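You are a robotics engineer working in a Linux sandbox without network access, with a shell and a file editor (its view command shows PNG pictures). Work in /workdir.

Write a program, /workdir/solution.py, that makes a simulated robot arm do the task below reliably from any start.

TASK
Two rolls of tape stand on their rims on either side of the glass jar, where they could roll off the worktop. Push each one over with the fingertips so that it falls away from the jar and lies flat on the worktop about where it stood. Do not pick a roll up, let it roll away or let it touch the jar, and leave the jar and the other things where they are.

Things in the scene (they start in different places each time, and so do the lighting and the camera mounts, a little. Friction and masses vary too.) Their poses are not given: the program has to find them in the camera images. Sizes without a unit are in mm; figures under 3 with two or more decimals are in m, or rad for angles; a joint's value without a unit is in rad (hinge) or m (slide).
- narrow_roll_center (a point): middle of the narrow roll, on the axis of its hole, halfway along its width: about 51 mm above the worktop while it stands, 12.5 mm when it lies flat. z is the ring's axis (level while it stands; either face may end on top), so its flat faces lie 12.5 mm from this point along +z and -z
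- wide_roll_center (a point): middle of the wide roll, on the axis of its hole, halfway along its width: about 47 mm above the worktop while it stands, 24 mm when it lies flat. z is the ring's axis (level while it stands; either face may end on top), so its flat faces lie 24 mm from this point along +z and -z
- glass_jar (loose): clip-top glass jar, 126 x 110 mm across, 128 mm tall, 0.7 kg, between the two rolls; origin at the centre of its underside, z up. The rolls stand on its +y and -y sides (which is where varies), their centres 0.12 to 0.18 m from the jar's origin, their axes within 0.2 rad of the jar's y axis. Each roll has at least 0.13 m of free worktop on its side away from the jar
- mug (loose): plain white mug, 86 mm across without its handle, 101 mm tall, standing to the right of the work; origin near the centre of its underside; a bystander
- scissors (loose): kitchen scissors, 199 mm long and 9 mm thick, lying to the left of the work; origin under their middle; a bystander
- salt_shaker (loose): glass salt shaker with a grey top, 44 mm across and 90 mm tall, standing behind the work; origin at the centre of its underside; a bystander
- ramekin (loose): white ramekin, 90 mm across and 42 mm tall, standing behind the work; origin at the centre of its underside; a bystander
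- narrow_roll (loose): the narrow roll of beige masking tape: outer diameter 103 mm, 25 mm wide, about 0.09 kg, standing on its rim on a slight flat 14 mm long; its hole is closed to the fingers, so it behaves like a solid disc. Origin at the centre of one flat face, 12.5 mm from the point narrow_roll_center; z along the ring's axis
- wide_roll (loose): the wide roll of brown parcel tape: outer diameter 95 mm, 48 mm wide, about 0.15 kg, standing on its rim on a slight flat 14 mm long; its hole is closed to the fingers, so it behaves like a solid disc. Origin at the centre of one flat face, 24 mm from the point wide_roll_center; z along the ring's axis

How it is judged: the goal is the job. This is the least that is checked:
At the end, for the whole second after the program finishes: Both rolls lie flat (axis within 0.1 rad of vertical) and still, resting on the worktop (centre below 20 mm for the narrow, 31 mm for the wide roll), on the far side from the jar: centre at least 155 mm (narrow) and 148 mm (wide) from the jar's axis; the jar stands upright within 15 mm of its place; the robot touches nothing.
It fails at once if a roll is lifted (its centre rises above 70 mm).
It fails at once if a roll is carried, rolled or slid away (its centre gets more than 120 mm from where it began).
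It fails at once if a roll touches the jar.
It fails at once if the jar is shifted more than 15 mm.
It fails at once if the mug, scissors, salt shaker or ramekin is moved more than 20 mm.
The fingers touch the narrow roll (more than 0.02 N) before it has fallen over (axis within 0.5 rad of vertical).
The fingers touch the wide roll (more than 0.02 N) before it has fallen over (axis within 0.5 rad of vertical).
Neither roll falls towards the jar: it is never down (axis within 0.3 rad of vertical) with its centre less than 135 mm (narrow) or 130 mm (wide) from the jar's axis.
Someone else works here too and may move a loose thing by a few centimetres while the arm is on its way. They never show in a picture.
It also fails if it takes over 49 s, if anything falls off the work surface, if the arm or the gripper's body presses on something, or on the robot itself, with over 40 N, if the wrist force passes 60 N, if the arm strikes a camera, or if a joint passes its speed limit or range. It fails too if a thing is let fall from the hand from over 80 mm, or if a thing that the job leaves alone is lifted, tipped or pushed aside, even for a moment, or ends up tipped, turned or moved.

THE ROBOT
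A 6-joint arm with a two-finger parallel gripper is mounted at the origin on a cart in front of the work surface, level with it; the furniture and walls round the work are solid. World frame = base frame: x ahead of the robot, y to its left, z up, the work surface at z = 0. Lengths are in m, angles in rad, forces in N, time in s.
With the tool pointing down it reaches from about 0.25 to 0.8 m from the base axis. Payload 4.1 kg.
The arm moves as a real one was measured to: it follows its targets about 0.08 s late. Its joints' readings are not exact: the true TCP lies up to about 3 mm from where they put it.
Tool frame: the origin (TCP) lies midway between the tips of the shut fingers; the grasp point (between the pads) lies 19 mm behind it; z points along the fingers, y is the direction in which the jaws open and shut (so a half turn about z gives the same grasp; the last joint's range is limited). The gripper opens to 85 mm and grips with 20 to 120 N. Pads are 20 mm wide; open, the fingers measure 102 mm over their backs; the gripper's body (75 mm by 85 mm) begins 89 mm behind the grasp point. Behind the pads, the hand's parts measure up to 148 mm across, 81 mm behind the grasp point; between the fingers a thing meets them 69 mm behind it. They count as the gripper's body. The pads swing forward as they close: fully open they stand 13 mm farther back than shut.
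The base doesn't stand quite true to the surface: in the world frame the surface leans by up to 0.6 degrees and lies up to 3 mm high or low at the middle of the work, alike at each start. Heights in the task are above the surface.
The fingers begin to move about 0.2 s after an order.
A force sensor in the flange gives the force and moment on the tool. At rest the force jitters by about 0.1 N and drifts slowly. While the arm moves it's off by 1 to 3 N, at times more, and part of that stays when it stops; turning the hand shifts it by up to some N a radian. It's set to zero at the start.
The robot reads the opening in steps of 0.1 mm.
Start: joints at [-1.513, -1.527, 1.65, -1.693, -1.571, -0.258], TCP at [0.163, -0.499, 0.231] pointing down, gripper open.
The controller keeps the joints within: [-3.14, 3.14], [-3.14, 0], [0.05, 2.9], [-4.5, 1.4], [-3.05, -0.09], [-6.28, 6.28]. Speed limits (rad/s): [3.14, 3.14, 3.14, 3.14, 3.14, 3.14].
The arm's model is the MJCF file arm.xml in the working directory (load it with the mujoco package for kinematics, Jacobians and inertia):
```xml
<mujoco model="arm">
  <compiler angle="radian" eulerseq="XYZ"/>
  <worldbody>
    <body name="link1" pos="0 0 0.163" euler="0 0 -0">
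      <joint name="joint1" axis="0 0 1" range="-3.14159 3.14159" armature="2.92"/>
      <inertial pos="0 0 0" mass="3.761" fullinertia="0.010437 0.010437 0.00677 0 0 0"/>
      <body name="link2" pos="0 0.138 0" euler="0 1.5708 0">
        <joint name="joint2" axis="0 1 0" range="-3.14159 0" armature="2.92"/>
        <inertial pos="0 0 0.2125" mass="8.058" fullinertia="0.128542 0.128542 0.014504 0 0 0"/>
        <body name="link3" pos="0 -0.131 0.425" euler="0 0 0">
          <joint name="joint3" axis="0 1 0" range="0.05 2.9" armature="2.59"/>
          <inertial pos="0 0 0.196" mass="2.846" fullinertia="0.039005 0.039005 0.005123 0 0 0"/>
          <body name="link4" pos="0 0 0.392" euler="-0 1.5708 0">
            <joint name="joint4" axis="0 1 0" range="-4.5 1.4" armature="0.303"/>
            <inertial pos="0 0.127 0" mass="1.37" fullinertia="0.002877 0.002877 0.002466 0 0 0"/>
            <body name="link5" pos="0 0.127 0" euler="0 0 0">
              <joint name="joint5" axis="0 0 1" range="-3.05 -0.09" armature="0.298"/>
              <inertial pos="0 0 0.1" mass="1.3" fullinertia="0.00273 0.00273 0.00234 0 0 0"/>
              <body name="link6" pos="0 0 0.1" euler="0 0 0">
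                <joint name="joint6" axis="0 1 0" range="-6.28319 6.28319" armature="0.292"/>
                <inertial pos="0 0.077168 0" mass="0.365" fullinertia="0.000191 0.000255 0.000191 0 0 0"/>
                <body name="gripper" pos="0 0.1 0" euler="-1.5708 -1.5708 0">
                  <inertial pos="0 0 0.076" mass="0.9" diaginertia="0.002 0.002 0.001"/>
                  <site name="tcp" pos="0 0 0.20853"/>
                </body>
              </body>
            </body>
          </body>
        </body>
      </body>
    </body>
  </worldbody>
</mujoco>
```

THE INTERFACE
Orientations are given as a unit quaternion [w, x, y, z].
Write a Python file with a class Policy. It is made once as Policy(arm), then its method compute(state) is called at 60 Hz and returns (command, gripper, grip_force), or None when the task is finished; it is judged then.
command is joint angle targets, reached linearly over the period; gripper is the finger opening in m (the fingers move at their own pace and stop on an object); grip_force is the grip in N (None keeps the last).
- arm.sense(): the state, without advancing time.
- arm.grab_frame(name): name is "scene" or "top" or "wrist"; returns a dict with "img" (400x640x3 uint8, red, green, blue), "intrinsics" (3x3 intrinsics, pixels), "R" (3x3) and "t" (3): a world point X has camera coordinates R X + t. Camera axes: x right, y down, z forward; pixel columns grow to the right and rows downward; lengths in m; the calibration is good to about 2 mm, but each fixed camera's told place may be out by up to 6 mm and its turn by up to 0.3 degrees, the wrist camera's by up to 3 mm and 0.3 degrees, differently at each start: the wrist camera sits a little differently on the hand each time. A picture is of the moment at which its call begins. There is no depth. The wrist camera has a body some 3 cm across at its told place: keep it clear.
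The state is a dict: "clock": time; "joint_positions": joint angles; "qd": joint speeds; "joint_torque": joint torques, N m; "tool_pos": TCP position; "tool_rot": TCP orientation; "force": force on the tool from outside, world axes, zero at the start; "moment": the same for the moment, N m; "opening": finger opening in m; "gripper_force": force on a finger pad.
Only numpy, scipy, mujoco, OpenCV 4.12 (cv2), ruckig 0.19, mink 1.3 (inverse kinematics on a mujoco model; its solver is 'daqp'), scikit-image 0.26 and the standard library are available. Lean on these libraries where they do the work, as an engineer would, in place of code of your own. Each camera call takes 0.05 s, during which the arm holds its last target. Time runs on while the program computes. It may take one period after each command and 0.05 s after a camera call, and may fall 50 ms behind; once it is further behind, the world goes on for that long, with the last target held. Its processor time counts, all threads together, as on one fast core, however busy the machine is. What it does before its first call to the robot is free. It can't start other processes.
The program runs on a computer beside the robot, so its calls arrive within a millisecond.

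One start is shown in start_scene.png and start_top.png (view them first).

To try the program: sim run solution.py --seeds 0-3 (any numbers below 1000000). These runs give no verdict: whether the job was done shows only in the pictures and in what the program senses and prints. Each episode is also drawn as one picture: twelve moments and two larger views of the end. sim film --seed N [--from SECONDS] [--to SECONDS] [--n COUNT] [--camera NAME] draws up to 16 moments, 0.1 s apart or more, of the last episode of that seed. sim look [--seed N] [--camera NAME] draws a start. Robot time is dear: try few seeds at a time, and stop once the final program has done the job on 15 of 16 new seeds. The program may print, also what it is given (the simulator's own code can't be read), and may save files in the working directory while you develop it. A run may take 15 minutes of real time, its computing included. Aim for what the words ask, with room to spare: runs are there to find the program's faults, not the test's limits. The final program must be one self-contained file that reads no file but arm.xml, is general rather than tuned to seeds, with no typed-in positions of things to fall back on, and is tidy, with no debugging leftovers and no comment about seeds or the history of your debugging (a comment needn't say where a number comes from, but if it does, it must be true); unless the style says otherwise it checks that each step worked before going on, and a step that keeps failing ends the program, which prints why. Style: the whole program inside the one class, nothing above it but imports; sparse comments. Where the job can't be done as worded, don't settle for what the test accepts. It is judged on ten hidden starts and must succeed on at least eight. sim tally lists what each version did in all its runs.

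View /workdir/start_scene.png

View /workdir/start_top.png

```bash
cd /workdir; ls -la; sim --help; sim run --help; sim look --help; sim film --help; nproc
```

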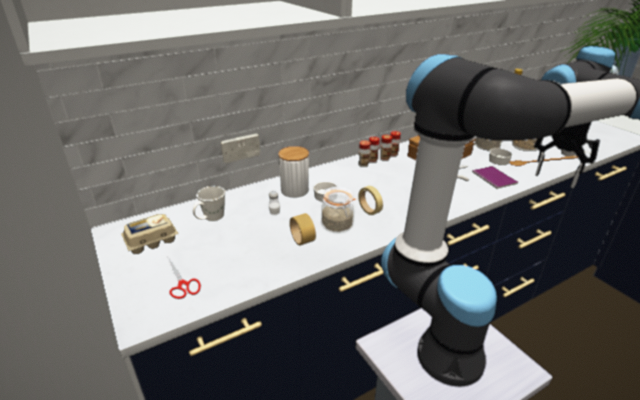

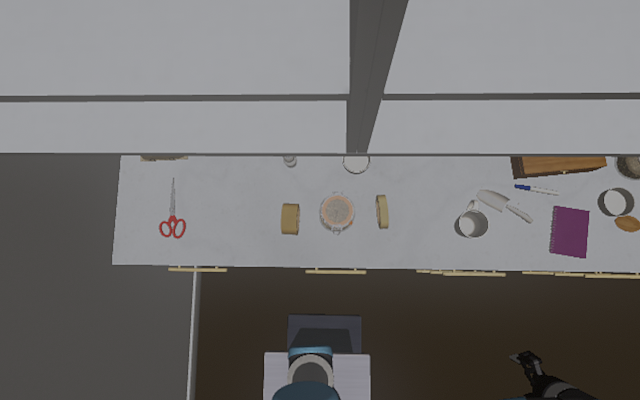

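```text
total 584
drwxr-xr-x  3 agent agent   4096 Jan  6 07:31 .
drwxr-xr-x 23 root  root    4096 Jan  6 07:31 ..
-rw-r--r--  1 agent agent   1909 Jan  1  1970 arm.xml
drwxr-xr-x  2 agent agent   4096 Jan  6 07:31 pics
-rw-r--r--  1 agent agent 348817 Jan  1  1970 start_scene.png
-rw-r--r--  1 agent agent 228140 Jan  1  1970 start_top.png
usage: sim [-h] {run,look,film,tally} ...

positional arguments:
  {run,look,film,tally}

options:
  -h, --help            show this help message and exit
usage: sim run [-h] [--seeds SEEDS] [--film] program

positional arguments:
  program

options:
  -h, --help     show this help message and exit
  --seeds SEEDS
  --film
usage: sim look [-h] [--seed SEED] [--camera CAMERA]

options:
  -h, --help       show this help message and exit
  --seed SEED
  --camera CAMERA
usage: sim film [-h] [--seed SEED] [--from START] [--to STOP] [--n N]
                [--camera CAMERA]

options:
  -h, --help       show this help message and exit
  --seed SEED
  --from START
  --to STOP
  --n N
  --camera CAMERA
4
```

```bash
cd /workdir; for s in 1 2 3 4; do sim look --seed $s --camera top; done; sim look --seed 1 --camera wrist; sim look --seed 1; ls pics; sim tally
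cat > probe.py <<'E'
import numpy as np, cv2, pickle, os, time
class Policy:
    def __init__(s, arm):
        s.arm=arm
        d={n:arm.grab_frame(n) for n in ("scene","top","wrist")}
        d['state']=arm.sense()
        os.makedirs('data',exist_ok=True)
        k=len(os.listdir('data'))
        pickle.dump(d,open(f'data/p{k}.pkl','wb'))
        np.set_printoptions(precision=4,suppress=True)
        if k==0:
            print(d['state'])
            for n in ("scene","top","wrist"):
                f=d[n]; print(n,f['intrinsics'],f['R'],-f['R'].T@f['t'])
    def compute(s,st): return None
E
sim run probe.py --seeds 0-1; ls data
```

```text
picture: /workdir/pics/look_1.png
picture: /workdir/pics/look_2.png
picture: /workdir/pics/look_3.png
picture: /workdir/pics/look_4.png
picture: /workdir/pics/look_5.png
picture: /workdir/pics/look_6.png
look_1.png
look_2.png
look_3.png
look_4.png
look_5.png
look_6.png
no runs yet
seed 0: ran (1.45 s)
  peaks (forces smoothed over 0.04 s; joint_speed as a share of its limit): {'wrist_N': 0.02, 'joint_speed': 0.0}
seed 1: ran (1.45 s)
  peaks (forces smoothed over 0.04 s; joint_speed as a share of its limit): {'wrist_N': 0.02, 'joint_speed': 0.0}
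  printed:
    {'clock': 0.15, 'joint_positions': array([-1.5131, -1.5271,  1.6496, -1.6932, -1.5708, -0.2581]), 'qd': array([-0.0013, -0.0018, -0.0004, -0.0031, -0.0018,  0.0017]), 'joint_torque': array([ -0.2239, -24.8192, -22.9754,  -2.5238,  -0.0159,   0.0076]), 'tool_pos': array([ 0.163 , -0.499 ,  0.2312]), 'tool_rot': array([-0.    ,  0.8095, -0.5871, -0.    ]), 'force': array([ 0.078 , -0.0129,  0.0134]), 'moment': array([-0.0029,  0.0051, -0.0056]), 'gripper_force': 0.0, 'opening': 0.08542799999999999}
    scene [[428.4924   0.     311.2195]
     [  0.     428.4924 198.1839]
     [  0.       0.       1.    ]] [[-0.4765 -0.8791 -0.0109]
     [-0.4789  0.2699 -0.8354]
     [ 0.7373 -0.3928 -0.5495]] [-0.389   0.5826  0.8278]
    top [[431.5528   0.     314.8447]
     [  0.     431.5528 196.0668]
     [  0.       0.       1.    ]] [[-0.0189 -0.9991 -0.0382]
     [-0.9879  0.0245 -0.1531]
     [ 0.1539  0.0349 -0.9875]] [ 0.4079 -0.0354  1.3481]
    wrist [[306.0147   0.     320.4106]
     [  0.     306.0147 197.2782]
     [  0.       0.       1.    ]] [[-0.9508 -0.3098  0.0009]
     [-0.2989  0.9182  0.2598]
     [-0.0813  0.2467 -0.9657]] [ 0.1694 -0.5802  0.4188]
2 run
p0.pkl
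p1.pkl
```

```bash
cd /workdir; python -c "
import cv2,numpy as np
im=[cv2.imread(f'pics/look_{i}.png') for i in range(1,7)]
print([i.shape for i in im])
cv2.imwrite('m.png',np.vstack([np.hstack(im[0:2]),np.hstack(im[2:4]),np.hstack(im[4:6])]))
c=[cv2.resize(i[130:290,220:460],None,fx=3.5,fy=3.5,interpolation=cv2.INTER_CUBIC) for i in im[:4]]
cv2.imwrite('m2.png',np.vstack([np.hstack(c[:2]),np.hstack(c[2:])]))
"
```

View /workdir/m.png

View /workdir/m2.png

```text
[(400, 640, 3), (400, 640, 3), (400, 640, 3), (400, 640, 3), (400, 640, 3), (400, 640, 3)]
```

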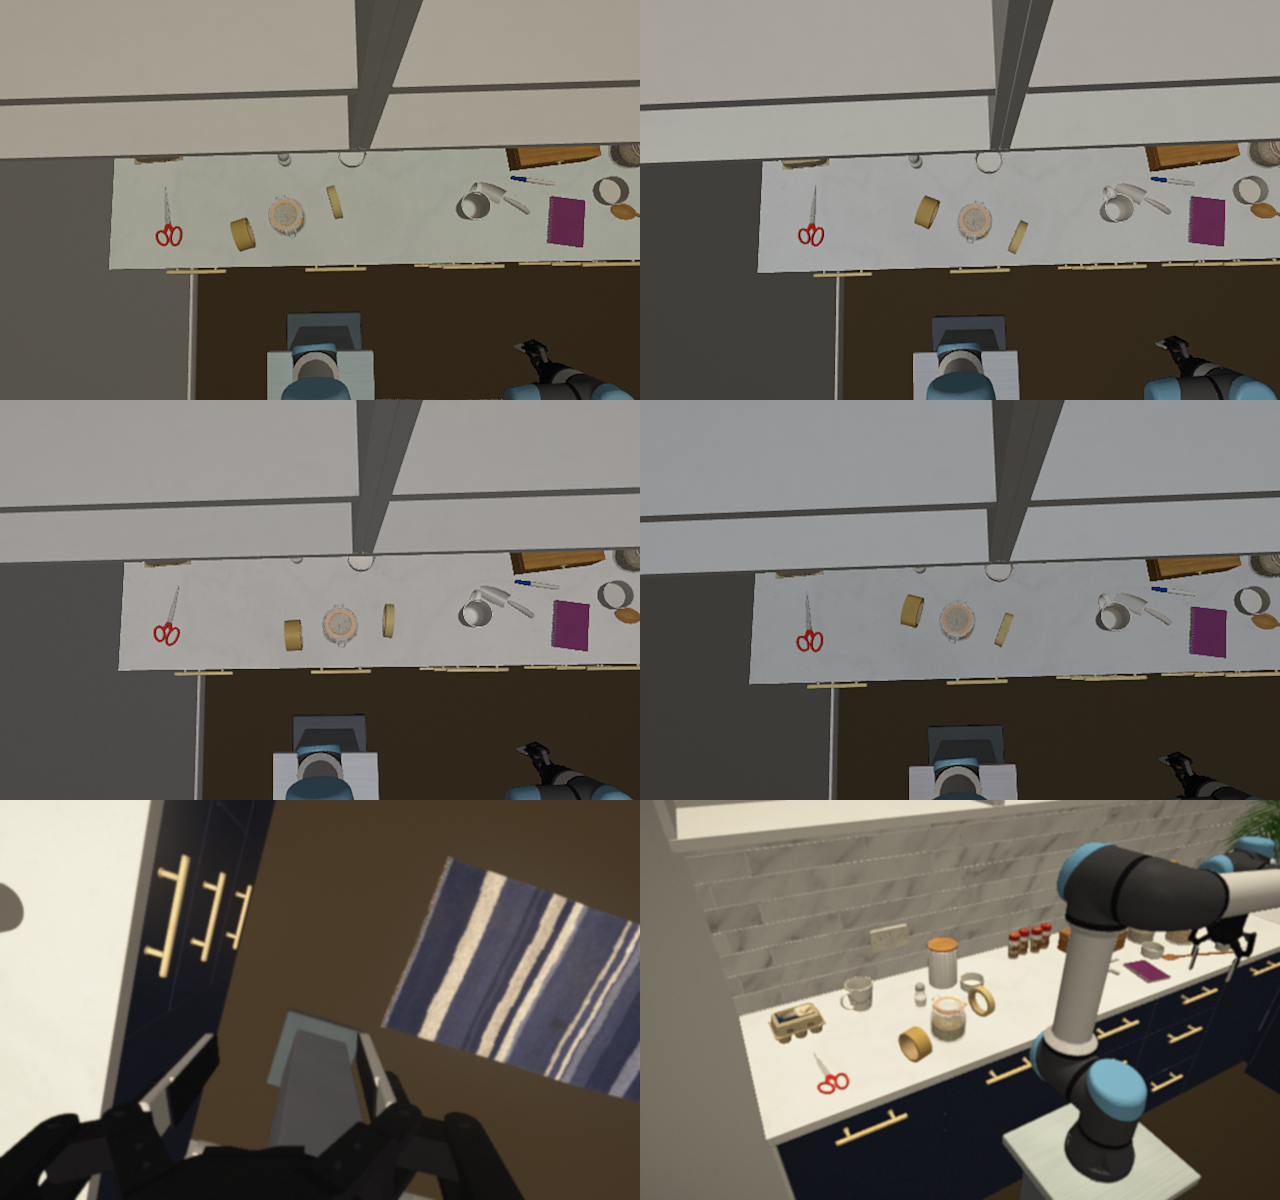

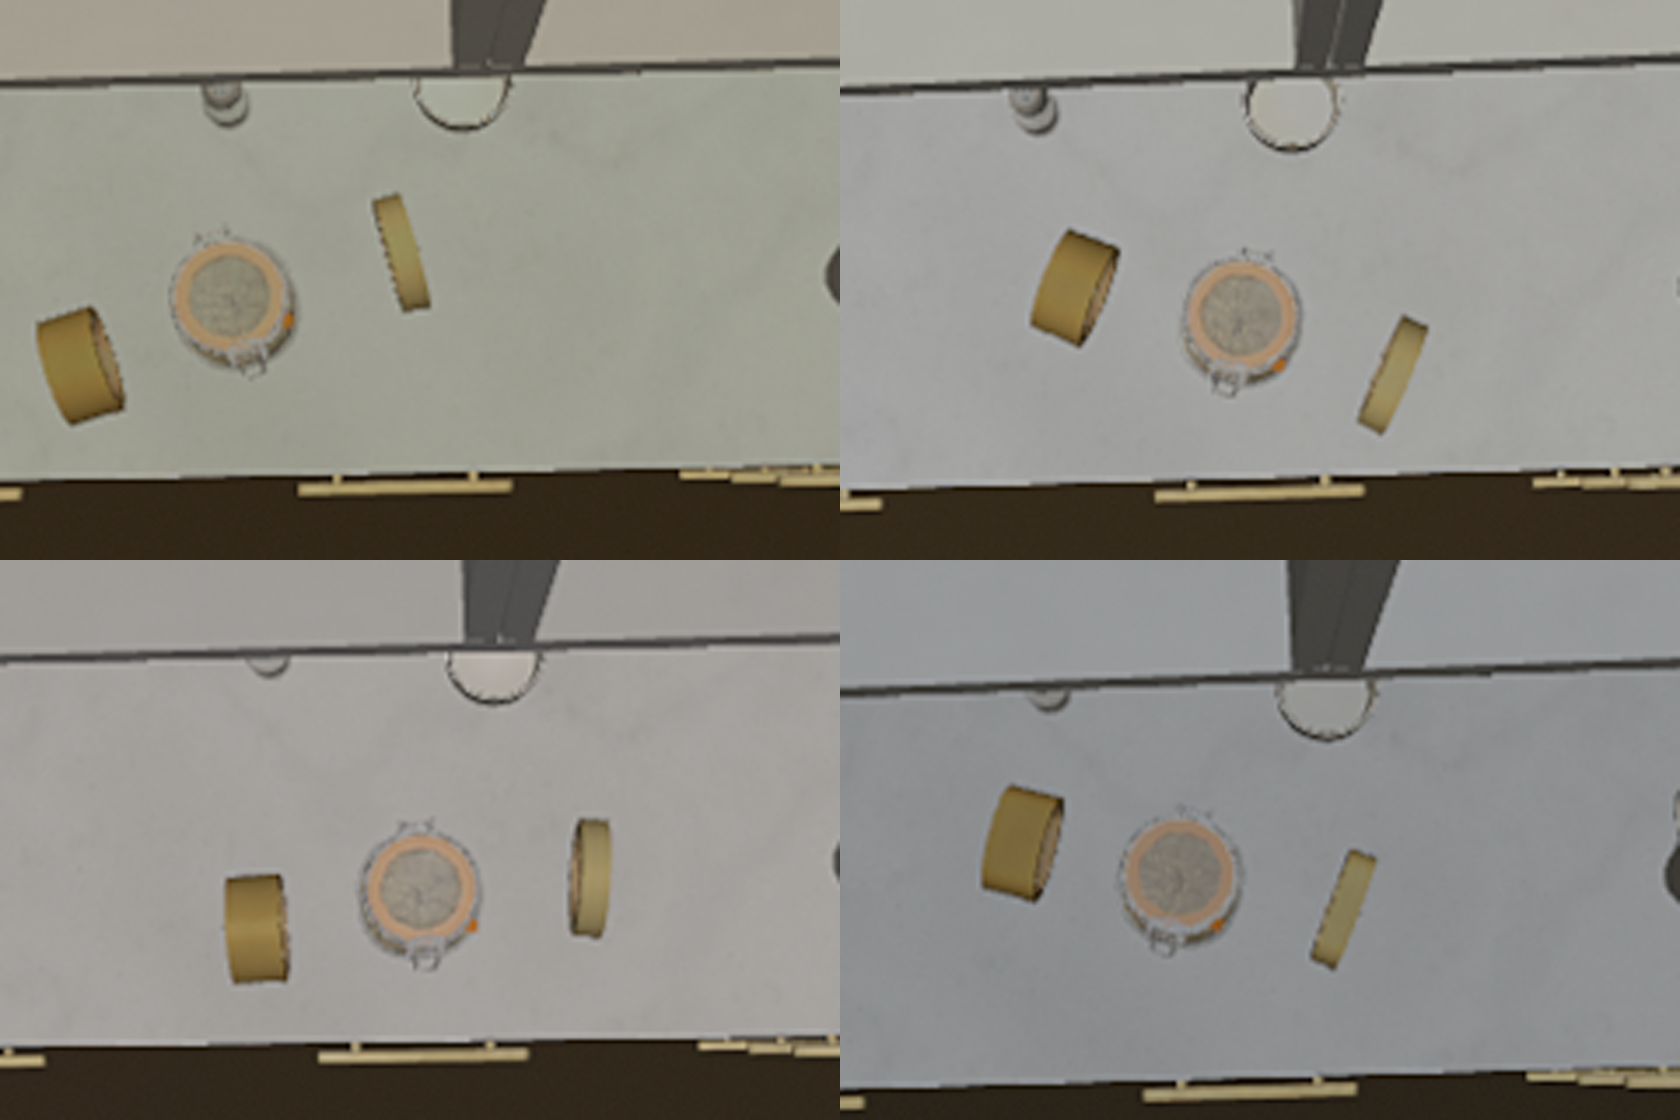

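```bash
cd /workdir; cat > geo.py <<'E'
import pickle,numpy as np,cv2
from scipy.spatial.transform import Rotation as Ro
np.set_printoptions(precision=4,suppress=True)
for k in (0,1):
    d=pickle.load(open(f'data/p{k}.pkl','rb'))
    s=d['state'];Rt=Ro.from_quat(s['tool_rot'],scalar_first=True).as_matrix()
    f=d['wrist'];print(Rt.T@(-f['R'].T@f['t']-s['tool_pos']),'\n',Rt.T@f['R'].T)
d=pickle.load(open('data/p0.pkl','rb'))
cv2.imwrite('m.png',cv2.resize(np.vstack([d['scene']['img'],d['top']['img']])[...,::-1],None,fx=2,fy=2,interpolation=cv2.INTER_CUBIC))
E
python geo.py
```

View /workdir/m.png

```text
[ 0.0791  0.0191 -0.1877] 
 [[-0.0008 -0.9657 -0.2597]
 [ 1.     -0.001   0.0007]
 [-0.001  -0.2597  0.9657]]
[ 0.0791  0.0191 -0.1877] 
 [[-0.0008 -0.9657 -0.2597]
 [ 1.     -0.001   0.0007]
 [-0.001  -0.2597  0.9657]]
```

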